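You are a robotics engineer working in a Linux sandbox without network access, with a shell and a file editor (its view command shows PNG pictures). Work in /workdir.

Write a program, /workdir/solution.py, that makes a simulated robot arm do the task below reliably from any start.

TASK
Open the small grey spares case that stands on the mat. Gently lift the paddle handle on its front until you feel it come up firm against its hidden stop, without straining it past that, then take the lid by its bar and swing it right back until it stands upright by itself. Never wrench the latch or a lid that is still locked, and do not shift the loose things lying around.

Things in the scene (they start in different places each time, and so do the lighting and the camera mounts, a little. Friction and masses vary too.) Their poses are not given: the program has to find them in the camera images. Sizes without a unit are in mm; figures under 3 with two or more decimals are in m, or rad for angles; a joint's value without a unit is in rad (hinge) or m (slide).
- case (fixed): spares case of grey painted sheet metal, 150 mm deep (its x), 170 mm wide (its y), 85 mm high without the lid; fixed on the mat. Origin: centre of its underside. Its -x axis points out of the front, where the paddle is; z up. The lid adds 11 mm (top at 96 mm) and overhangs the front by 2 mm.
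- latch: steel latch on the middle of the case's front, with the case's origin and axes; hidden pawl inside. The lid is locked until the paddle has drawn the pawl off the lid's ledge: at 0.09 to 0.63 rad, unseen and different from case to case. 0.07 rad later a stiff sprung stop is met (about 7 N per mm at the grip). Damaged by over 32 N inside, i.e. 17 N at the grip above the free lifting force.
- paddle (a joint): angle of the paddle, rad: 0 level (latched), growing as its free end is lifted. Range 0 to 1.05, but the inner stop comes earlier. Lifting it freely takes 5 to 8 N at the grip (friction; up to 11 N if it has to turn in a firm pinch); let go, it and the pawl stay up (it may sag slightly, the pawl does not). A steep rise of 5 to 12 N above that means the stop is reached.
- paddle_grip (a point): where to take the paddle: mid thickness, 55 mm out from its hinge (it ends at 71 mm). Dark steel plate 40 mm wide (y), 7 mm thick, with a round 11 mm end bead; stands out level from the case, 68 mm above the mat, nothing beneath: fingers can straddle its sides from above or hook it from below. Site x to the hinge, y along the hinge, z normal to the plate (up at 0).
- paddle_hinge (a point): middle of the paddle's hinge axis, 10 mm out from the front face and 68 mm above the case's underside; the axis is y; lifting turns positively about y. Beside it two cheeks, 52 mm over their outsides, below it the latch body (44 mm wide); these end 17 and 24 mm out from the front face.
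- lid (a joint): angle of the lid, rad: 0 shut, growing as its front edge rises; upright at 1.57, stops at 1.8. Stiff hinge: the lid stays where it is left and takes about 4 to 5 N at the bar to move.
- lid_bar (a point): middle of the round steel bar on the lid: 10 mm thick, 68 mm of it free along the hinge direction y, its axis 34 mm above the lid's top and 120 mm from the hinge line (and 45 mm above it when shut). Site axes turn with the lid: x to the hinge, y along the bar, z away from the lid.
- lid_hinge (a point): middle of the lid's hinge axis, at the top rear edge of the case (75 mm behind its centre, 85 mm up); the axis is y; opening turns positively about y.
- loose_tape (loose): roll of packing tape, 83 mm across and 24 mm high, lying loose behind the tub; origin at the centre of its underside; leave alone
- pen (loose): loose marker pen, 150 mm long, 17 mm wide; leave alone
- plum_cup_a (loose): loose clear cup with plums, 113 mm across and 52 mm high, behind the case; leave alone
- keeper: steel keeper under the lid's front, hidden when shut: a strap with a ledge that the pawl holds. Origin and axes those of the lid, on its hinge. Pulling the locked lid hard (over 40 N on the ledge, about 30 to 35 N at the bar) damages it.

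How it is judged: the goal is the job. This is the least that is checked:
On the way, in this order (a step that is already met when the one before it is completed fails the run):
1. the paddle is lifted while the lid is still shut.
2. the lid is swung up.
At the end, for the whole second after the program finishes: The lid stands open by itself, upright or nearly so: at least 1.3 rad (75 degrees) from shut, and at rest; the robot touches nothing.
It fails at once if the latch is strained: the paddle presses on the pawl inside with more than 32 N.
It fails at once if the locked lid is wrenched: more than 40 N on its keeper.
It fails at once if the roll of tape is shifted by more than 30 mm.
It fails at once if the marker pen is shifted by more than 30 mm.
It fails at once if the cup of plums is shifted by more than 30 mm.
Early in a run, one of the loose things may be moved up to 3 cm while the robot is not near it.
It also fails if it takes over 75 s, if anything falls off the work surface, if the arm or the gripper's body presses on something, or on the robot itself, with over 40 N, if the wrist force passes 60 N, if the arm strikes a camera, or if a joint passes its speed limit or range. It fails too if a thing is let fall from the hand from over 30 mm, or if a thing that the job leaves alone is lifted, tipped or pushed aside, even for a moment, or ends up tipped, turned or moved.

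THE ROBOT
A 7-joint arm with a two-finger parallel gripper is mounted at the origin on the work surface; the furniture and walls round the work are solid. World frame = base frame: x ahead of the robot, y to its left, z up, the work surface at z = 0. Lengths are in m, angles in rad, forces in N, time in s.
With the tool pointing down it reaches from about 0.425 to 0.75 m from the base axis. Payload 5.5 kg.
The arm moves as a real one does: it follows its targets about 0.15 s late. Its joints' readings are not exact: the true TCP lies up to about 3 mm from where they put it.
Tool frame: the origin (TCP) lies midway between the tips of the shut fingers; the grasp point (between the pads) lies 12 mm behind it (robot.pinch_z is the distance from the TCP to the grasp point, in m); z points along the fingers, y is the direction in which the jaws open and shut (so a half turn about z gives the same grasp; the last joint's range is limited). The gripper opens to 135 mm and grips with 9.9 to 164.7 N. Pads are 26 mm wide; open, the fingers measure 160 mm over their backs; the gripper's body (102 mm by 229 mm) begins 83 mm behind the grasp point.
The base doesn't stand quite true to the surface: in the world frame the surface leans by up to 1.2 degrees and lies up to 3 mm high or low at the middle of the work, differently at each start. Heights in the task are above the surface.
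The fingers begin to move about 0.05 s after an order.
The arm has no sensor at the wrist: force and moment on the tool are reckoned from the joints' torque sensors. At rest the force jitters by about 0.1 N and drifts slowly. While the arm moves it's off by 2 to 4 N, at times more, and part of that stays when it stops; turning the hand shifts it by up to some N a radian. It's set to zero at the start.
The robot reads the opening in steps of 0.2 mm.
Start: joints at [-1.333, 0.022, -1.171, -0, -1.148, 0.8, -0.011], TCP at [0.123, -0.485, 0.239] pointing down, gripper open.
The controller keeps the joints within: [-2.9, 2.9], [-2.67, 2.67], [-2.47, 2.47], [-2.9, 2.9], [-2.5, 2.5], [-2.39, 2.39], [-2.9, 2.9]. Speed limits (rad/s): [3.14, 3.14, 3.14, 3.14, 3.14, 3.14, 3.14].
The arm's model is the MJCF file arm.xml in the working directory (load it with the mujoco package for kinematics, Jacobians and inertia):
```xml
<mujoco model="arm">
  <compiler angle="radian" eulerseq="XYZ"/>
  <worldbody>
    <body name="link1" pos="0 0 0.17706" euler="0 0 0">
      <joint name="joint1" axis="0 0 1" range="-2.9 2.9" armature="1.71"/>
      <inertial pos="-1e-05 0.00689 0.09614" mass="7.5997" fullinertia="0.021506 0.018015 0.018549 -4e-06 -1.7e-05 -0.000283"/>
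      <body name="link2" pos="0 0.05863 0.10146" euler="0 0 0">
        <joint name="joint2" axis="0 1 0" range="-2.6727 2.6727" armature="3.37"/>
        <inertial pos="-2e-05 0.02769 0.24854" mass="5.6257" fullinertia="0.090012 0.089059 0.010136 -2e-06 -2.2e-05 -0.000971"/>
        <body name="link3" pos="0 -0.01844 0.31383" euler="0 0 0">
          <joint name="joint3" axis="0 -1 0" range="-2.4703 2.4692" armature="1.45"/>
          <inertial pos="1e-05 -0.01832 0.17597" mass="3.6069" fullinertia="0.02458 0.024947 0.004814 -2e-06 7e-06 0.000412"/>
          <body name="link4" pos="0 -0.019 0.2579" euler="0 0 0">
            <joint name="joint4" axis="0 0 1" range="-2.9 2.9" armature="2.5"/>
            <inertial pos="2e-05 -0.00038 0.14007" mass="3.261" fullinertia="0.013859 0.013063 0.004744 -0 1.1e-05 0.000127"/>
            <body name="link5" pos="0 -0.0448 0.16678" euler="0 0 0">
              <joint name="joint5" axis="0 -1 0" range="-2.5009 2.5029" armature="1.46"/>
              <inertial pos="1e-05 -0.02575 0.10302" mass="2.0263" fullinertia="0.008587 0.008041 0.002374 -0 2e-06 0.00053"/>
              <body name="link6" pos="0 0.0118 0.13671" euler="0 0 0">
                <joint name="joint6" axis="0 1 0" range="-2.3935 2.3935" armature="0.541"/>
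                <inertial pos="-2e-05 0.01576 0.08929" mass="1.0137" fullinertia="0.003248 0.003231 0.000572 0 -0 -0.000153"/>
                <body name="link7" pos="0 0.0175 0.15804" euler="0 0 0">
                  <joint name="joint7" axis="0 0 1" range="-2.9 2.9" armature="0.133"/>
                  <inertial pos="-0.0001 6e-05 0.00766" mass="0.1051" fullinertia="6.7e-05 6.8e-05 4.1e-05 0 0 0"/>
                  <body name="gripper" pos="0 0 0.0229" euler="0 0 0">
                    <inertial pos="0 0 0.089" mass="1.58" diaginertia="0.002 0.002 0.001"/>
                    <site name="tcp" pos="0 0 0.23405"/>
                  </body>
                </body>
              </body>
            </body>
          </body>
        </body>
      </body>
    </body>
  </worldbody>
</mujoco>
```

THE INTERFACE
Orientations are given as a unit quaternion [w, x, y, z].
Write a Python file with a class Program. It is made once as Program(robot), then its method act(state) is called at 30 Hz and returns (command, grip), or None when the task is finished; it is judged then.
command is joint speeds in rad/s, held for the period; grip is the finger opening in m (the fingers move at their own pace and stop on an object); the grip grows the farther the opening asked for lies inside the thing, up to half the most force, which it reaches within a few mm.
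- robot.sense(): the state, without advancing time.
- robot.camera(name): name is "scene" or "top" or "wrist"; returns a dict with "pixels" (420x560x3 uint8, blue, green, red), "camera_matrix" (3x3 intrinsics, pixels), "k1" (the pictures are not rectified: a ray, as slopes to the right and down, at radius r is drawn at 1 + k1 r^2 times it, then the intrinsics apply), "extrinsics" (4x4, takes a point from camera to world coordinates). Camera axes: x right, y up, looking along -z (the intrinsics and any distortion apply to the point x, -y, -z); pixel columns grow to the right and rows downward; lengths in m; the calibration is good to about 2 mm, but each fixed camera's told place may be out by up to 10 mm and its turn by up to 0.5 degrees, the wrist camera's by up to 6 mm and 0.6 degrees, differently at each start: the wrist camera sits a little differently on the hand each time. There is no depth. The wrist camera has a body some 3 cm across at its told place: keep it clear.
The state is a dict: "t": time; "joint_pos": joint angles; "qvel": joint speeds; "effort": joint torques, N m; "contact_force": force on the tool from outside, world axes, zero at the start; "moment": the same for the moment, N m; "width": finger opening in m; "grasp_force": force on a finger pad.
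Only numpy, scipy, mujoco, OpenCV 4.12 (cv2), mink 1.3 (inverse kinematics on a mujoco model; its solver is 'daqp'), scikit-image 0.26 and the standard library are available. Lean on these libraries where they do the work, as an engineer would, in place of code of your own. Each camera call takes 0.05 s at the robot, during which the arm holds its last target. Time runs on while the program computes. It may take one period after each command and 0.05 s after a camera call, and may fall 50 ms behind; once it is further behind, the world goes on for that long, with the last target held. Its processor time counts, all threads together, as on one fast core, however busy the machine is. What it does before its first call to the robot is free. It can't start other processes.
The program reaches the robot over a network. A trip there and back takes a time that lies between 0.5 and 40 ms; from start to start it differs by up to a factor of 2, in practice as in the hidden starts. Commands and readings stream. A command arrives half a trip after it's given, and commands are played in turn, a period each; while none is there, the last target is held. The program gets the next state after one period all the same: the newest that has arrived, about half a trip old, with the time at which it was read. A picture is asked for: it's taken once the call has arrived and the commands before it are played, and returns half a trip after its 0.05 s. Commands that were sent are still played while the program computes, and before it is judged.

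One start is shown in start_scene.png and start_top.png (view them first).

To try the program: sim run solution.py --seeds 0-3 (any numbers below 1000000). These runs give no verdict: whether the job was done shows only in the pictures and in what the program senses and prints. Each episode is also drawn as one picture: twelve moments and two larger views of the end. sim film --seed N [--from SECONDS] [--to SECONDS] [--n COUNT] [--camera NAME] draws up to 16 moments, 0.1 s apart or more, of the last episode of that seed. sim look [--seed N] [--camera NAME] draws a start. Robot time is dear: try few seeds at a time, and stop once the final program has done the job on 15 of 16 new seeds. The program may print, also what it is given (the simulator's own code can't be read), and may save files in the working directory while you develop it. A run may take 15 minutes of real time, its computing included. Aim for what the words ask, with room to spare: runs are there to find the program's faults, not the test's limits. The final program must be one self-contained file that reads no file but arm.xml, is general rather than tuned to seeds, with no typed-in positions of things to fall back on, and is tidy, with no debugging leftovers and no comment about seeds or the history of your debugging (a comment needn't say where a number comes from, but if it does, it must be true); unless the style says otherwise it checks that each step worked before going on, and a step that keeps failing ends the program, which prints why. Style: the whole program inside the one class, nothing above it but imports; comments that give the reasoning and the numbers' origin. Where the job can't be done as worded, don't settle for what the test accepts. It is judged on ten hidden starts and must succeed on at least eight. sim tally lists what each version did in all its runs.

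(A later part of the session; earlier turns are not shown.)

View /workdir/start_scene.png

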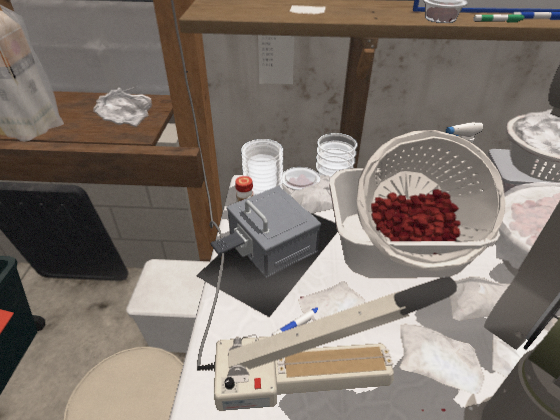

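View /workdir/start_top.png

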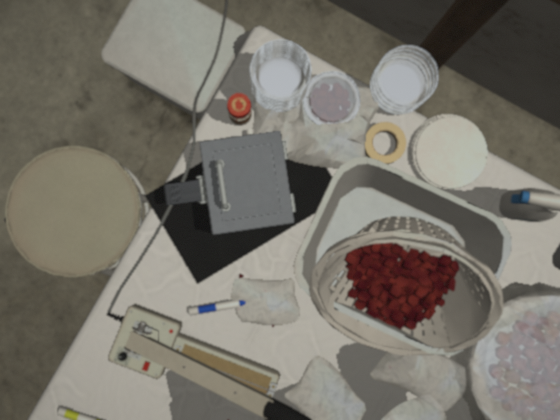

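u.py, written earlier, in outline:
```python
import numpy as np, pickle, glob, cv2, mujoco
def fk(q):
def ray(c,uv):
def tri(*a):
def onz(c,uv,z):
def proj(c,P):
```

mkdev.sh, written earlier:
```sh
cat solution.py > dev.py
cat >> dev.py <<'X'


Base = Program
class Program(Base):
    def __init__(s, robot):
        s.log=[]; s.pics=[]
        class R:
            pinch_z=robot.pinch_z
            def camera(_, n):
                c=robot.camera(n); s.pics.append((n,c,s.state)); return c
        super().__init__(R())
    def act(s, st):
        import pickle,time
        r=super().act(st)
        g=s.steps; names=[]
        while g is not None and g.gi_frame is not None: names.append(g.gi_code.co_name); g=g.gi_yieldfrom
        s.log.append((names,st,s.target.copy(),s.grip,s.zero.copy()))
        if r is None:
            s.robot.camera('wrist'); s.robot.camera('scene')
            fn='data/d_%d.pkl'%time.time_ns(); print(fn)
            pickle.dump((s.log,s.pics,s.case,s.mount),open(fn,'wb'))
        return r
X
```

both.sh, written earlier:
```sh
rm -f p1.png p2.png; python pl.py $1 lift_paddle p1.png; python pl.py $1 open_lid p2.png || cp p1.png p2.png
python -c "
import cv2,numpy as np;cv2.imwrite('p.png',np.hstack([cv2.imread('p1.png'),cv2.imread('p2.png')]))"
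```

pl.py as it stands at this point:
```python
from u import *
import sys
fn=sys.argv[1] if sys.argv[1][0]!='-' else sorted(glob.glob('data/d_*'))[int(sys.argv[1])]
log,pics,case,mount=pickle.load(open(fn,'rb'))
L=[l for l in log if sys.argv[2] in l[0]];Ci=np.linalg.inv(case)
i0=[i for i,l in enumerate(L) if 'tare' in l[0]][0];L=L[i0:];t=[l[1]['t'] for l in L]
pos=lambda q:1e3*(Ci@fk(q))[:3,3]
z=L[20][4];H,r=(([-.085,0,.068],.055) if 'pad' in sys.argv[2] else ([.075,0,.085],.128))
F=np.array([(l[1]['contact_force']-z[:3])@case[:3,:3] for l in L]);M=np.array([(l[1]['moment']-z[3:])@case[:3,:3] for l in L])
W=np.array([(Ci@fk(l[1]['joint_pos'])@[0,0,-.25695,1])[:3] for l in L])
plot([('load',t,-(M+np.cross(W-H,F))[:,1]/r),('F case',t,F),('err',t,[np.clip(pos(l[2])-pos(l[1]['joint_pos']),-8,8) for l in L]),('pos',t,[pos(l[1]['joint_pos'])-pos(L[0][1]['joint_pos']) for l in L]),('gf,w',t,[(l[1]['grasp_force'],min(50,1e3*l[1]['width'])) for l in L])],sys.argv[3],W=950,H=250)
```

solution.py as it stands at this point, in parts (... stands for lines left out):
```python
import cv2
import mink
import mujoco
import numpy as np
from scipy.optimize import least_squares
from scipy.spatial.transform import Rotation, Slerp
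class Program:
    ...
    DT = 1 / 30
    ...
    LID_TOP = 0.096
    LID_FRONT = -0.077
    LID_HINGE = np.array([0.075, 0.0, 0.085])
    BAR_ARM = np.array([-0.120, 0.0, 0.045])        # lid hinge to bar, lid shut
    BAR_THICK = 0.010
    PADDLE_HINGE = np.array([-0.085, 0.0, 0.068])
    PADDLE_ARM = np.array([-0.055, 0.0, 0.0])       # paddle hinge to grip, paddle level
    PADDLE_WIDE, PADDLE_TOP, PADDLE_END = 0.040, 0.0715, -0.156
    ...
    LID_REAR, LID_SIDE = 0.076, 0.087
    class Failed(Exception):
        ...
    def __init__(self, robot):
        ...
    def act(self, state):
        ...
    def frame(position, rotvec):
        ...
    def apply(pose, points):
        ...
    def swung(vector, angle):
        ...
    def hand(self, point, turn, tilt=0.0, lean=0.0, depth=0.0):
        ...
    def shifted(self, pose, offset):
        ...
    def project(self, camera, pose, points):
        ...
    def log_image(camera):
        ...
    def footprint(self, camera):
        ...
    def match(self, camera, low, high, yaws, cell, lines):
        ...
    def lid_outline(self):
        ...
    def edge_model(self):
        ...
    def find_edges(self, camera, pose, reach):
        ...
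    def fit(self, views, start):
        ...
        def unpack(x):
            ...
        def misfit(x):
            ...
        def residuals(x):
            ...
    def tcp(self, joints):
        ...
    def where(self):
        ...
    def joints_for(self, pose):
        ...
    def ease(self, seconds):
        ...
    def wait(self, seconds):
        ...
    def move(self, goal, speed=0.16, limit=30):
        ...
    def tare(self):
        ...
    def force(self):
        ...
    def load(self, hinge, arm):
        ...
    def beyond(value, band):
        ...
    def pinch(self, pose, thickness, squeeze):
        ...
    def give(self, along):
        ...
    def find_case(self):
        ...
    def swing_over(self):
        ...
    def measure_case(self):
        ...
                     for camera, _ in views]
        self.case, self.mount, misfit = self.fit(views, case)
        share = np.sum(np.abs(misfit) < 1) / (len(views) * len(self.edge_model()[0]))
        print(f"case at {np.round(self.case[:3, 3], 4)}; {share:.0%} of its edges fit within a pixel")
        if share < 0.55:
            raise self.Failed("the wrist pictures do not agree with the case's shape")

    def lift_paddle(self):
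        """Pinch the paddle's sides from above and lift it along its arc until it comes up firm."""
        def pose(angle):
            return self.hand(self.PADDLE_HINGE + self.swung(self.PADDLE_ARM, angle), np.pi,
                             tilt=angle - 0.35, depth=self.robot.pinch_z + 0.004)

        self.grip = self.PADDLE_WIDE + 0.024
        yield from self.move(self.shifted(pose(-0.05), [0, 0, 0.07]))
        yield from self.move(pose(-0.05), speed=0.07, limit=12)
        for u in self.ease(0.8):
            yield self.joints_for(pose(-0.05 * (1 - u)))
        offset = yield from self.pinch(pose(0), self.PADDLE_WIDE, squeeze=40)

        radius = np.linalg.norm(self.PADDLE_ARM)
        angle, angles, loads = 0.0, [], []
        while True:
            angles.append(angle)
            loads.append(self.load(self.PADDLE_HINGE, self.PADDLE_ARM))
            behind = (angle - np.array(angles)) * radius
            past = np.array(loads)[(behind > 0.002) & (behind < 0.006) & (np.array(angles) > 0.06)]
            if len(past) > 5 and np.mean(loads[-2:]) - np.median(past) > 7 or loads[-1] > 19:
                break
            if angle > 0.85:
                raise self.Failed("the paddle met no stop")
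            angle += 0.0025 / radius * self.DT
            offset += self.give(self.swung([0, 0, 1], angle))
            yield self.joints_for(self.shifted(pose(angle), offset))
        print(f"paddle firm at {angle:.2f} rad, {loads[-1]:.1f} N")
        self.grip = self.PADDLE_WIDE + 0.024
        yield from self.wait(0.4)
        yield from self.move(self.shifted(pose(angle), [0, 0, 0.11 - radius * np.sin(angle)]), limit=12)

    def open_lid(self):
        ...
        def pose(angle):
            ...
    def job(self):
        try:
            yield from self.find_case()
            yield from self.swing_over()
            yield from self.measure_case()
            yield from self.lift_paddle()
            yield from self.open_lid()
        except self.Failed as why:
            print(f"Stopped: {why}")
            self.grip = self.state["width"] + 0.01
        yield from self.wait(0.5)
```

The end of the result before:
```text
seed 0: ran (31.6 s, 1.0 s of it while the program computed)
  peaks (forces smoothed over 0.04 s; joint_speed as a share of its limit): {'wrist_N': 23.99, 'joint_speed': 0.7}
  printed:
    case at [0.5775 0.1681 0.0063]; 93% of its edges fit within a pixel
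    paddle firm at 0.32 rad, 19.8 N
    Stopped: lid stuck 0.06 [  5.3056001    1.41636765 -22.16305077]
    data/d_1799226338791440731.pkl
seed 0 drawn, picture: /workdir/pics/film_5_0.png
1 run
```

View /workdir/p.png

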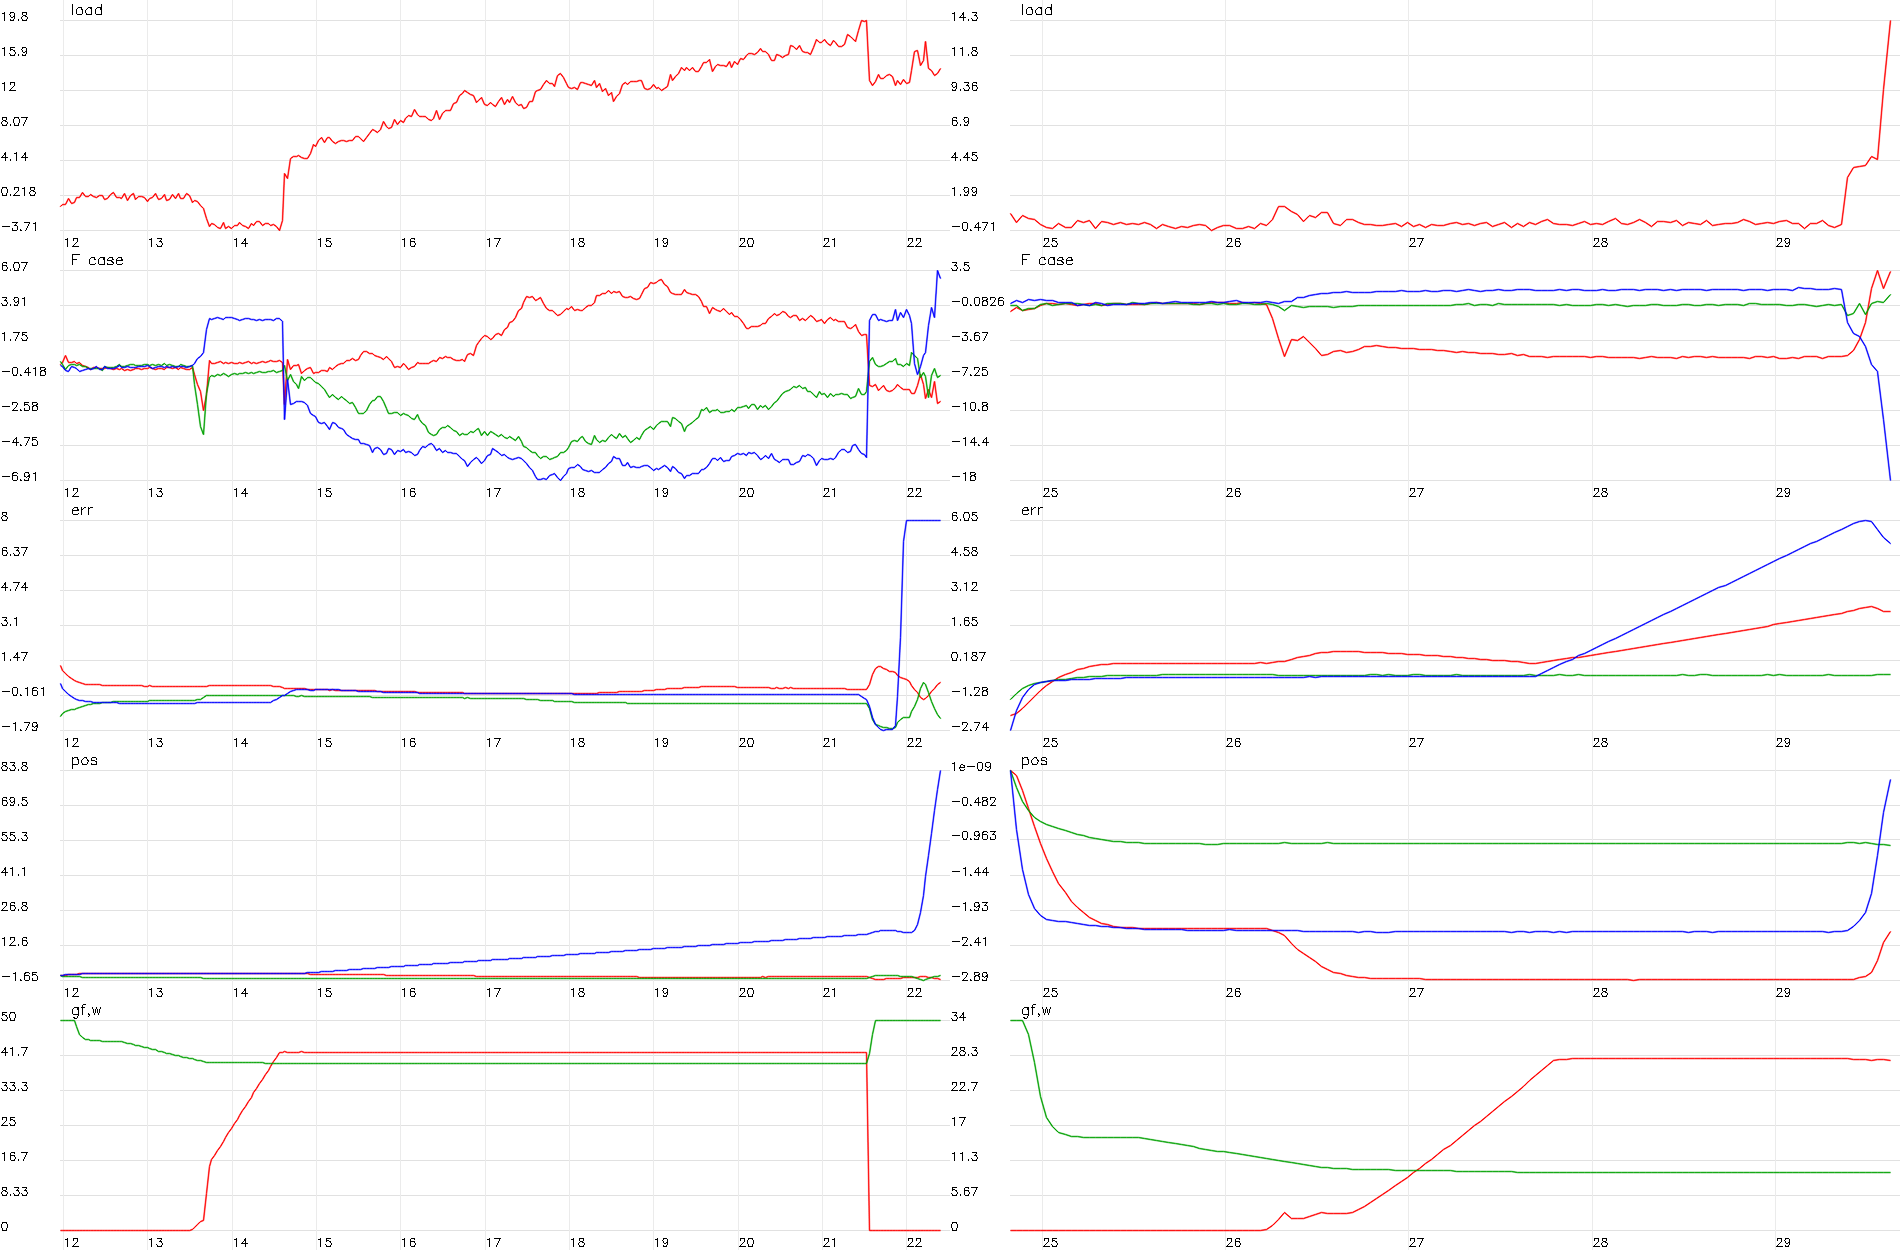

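```bash
cd /workdir; python - <<'E'
s=open('solution.py').read()
a=s.index("    def lift_paddle");b=s.index("    def job")
s=s[:a]+'''    def take_up(self, pose, angle, run):
        """Arrive at `pose(angle)` along the arc, from `run` rad before it, the fingers still open.

        The joints stick when they reverse, then break free with a jerk of some mm. This has
        them do so before anything is held.
        """
        for u in self.ease(0.8):
            yield self.joints_for(pose(angle - run * (1 - u)))

    def lift_paddle(self, angle):
        """Lift the paddle from about `angle` until it comes up firm; returns the angle reached."""
        def pose(angle):
            # The hand turns with the paddle, which would creep out of a pinch it had to turn
            # in. Starting tilted away keeps the gripper's body clear of the bar at the top.
            return self.hand(self.PADDLE_HINGE + self.swung(self.PADDLE_ARM, angle), np.pi,
                             tilt=angle - 0.35, depth=self.robot.pinch_z + 0.004)

        def above(angle):
            return self.shifted(pose(angle), [0, 0, 0.09 - radius * np.sin(angle)])

        radius, start, run = np.linalg.norm(self.PADDLE_ARM), angle, 0.05
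        self.grip = self.PADDLE_WIDE + 0.024
        # Tilting the hand shifts the readings by more than the stop does. A tare at each
        # end of the tilt gives the shift per radian.
        far = start + 0.6
        yield from self.move(above(far))
        yield from self.tare()
        far_zero = self.zero
        yield from self.move(above(start - run))
        yield from self.move(pose(start - run), speed=0.07, limit=12)
        yield from self.take_up(pose, start, run)
        offset = yield from self.pinch(pose(start), self.PADDLE_WIDE, squeeze=40)
        near_zero, drift = self.zero, (far_zero - self.zero) / (far - start)

        angles, loads = [], []
        while True:
            self.zero = near_zero + drift * (angle - start)
            angles.append(angle)
            loads.append(self.load(self.PADDLE_HINGE, self.PADDLE_ARM))
            behind = (angle - np.array(angles)) * radius
            past = np.array(loads)[(behind > 0.002) & (behind < 0.006) & (np.array(angles) > start + 0.03)]
            free = np.median(past) if len(past) > 5 else 8.0
            if np.mean(loads[-2:]) > min(free + 6.5, 18):
                break
            if angle > 0.85:
                raise self.Failed("the paddle met no stop")
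            angle += 0.0025 / radius * self.DT
            offset += self.give(self.swung([0, 0, 1], angle))
            yield self.joints_for(self.shifted(pose(angle), offset))
        held = []
        for _ in range(8):
            yield self.target
            held.append(self.load(self.PADDLE_HINGE, self.PADDLE_ARM))
        print(f"paddle firm at {angle:.2f} rad: free {free:.1f} N, rise {max(held) - free:.1f} {held[-1] - free:.1f} N")
        self.grip = self.PADDLE_WIDE + 0.024
        yield from self.wait(0.3)
        yield from self.move(self.shifted(above(angle), [0, 0, 0.02]), speed=0.1, limit=25)
        return angle

    def open_lid(self):
        """Pinch the bar from above and carry it round the hinge until the lid is upright."""
        reach = np.linalg.norm(self.apply(self.case, self.LID_HINGE + self.swung(self.BAR_ARM, 1.6))[:2])
        lean = np.clip((0.70 - reach) / 0.4, 0, 0.3)
        up = np.array([0, np.sin(lean), np.cos(lean)])

        def pose(angle):
            return self.hand(self.LID_HINGE + self.swung(self.BAR_ARM, angle) + [0, 0.005, 0],
                             -np.pi / 2, lean=lean, depth=0.019)

        run = 0.03
        self.grip = self.BAR_THICK + 0.026
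        yield from self.move(self.shifted(pose(-run), 0.06 * up))
        yield from self.move(pose(-run), speed=0.06, limit=12)
        yield from self.take_up(pose, 0, run)
        offset = yield from self.pinch(pose(0), self.BAR_THICK, squeeze=25)

        radius, angle = np.linalg.norm(self.BAR_ARM), 0.0
        while angle < 1.6:
            load = self.load(self.LID_HINGE, self.BAR_ARM)
            if load > 16 or np.linalg.norm(self.force()) > 35:
                raise self.Failed(f"lid stuck {angle:.2f} {self.force()}")
            speed = np.interp(angle, [0, 0.05, 0.15, 1.45, 1.6], [0.004, 0.004, 0.035, 0.035, 0.008])
            angle += speed / radius * self.DT
            offset += self.give(self.swung(self.BAR_ARM, angle + np.pi / 2) / radius)
            yield self.joints_for(self.shifted(pose(angle), offset))
        yield from self.wait(0.3)
        self.grip = self.BAR_THICK + 0.014
        yield from self.wait(0.4)
        yield from self.move(self.shifted(pose(angle), offset + 0.09 * up), speed=0.08, limit=12)

'''+s[b:]
s=s.replace("self.lift_paddle()","self.lift_paddle(0.0)")
open('solution.py','w').write(s)
p=open('pl.py').read()
p=p.replace("if 'tare' in l[0]][0]","if 'pinch' in l[0]][0]").replace("l[1]['contact_force']-z[:3]","l[1]['contact_force']-Z(l)[:3]").replace("l[1]['moment']-z[3:]","l[1]['moment']-Z(l)[3:]").replace("z=L[20][4];","Z=lambda l:l[4] if l[1]['t']>t[20] else L[20][4];")
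open('pl.py','w').write(p)
E
sh mkdev.sh; sim run dev.py --seeds 0; sh both.sh -1
```

View /workdir/p.png

View /workdir/pics/film_6_0.png

```text
seed 0: ran (44.15 s, 0.98 s of it while the program computed)
  peaks (forces smoothed over 0.04 s; joint_speed as a share of its limit): {'wrist_N': 30.65, 'joint_speed': 0.64}
  printed:
    case at [0.5775 0.1681 0.0063]; 93% of its edges fit within a pixel
    paddle firm at 0.78 rad: free 5.8 N, rise 8.4 8.4 N
    Stopped: no proper grip: opening 9.5 mm, expected 10 mm
    data/d_1799226414882463905.pkl
seed 0 drawn, picture: /workdir/pics/film_6_0.png
1 run
```

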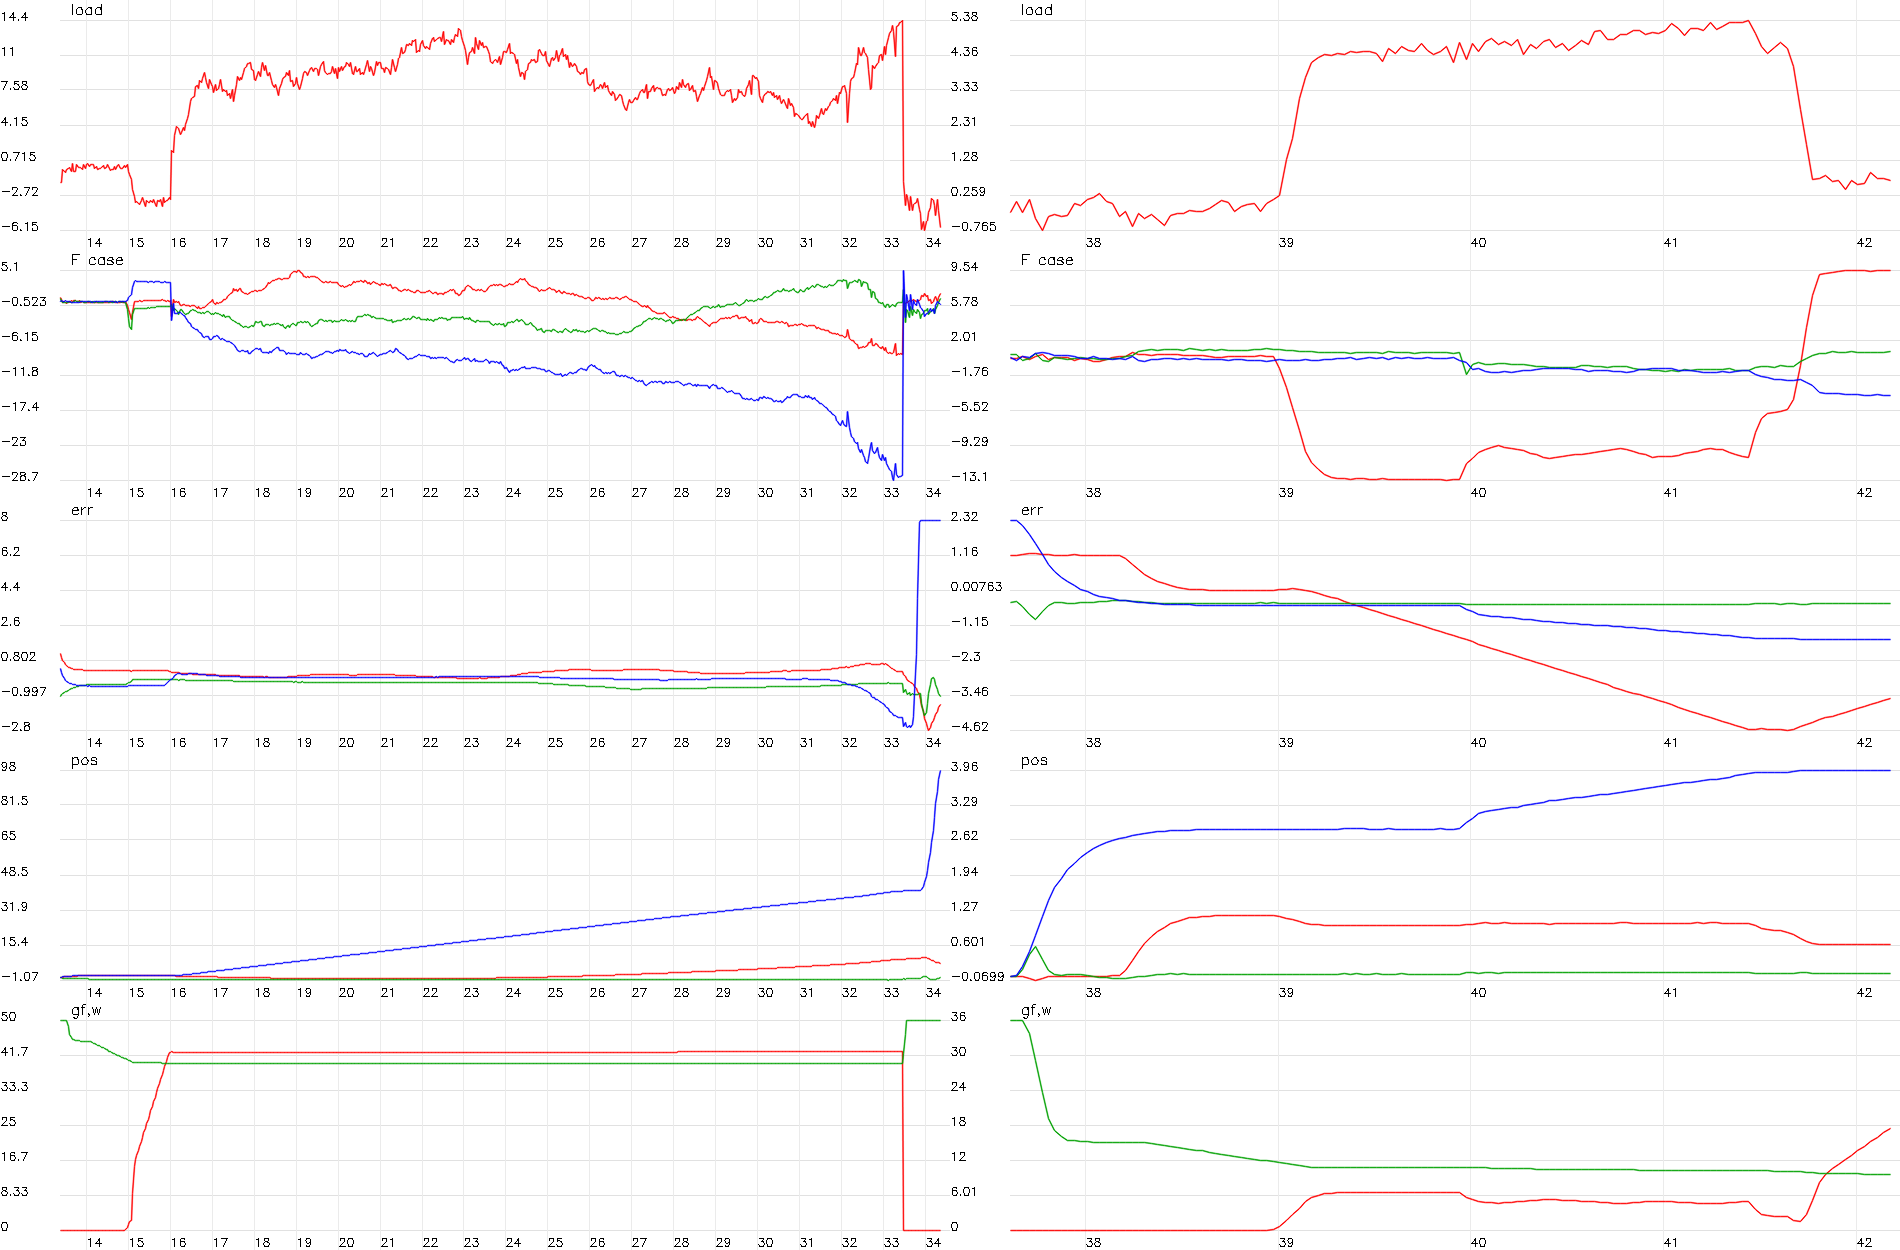

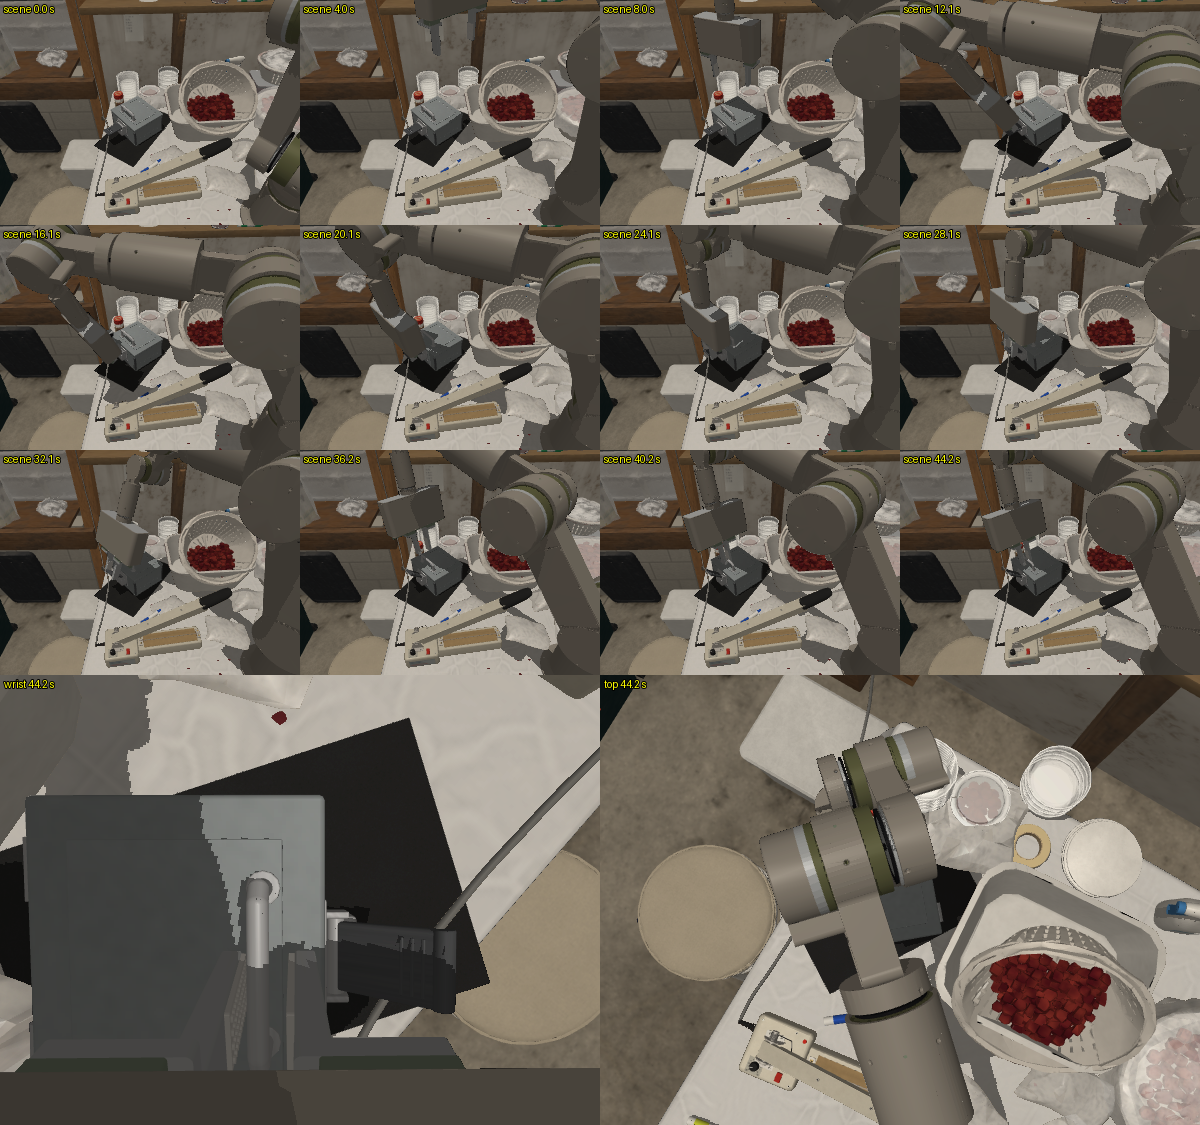

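```bash
cd /workdir; for t in 16 22 27 31 32.2 33.2; do p=$(sim film --seed 0 --from $t --to $t --n 1 --camera wrist | awk '{print $2}'); cp $p f_$t.png; done; python -c "
from u import *
im=[cv2.resize(np.clip(cv2.imread(f'f_{t}.png')[250:410,190:350]*2.5,0,255).astype(np.uint8),None,fx=4,fy=4,interpolation=cv2.INTER_CUBIC) for t in (16,22,27,31,32.2,33.2)]
log,pics,case,mount=pickle.load(open(sorted(glob.glob('data/d_*'))[-1],'rb'))
c=dict(pics[-2][1]);c['extrinsics']=np.linalg.inv(case)@c['extrinsics']@mount
w=cv2.resize(np.clip(c['pixels']*2.,0,255).astype(np.uint8),None,fx=4,fy=4,interpolation=cv2.INTER_CUBIC)
for a in np.arange(.4,.81,.1):
  for p in proj(c,[[-.085-.0655*np.cos(a)-.0055,s,.068+.0655*np.sin(a)+.001] for s in (-.02,.02)]): cv2.circle(w,tuple(np.rint(p*4+1.5).astype(int)),3,(0,0,255),-1)
cv2.imwrite('m.png',np.vstack([np.hstack(im[:3]),np.hstack(im[3:]),w[780:1400,100:2020]]))
print(case,mount)
"
```

View /workdir/m.png

```text
[[ 0.1904  0.9817  0.0068  0.5775]
 [-0.9815  0.1905 -0.0187  0.1681]
 [-0.0197 -0.0031  0.9998  0.0063]
 [ 0.      0.      0.      1.    ]] [[ 1.      0.0016 -0.0042 -0.0011]
 [-0.0016  1.     -0.005   0.0021]
 [ 0.0042  0.005   1.      0.0005]
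 [ 0.      0.      0.      1.    ]]
```

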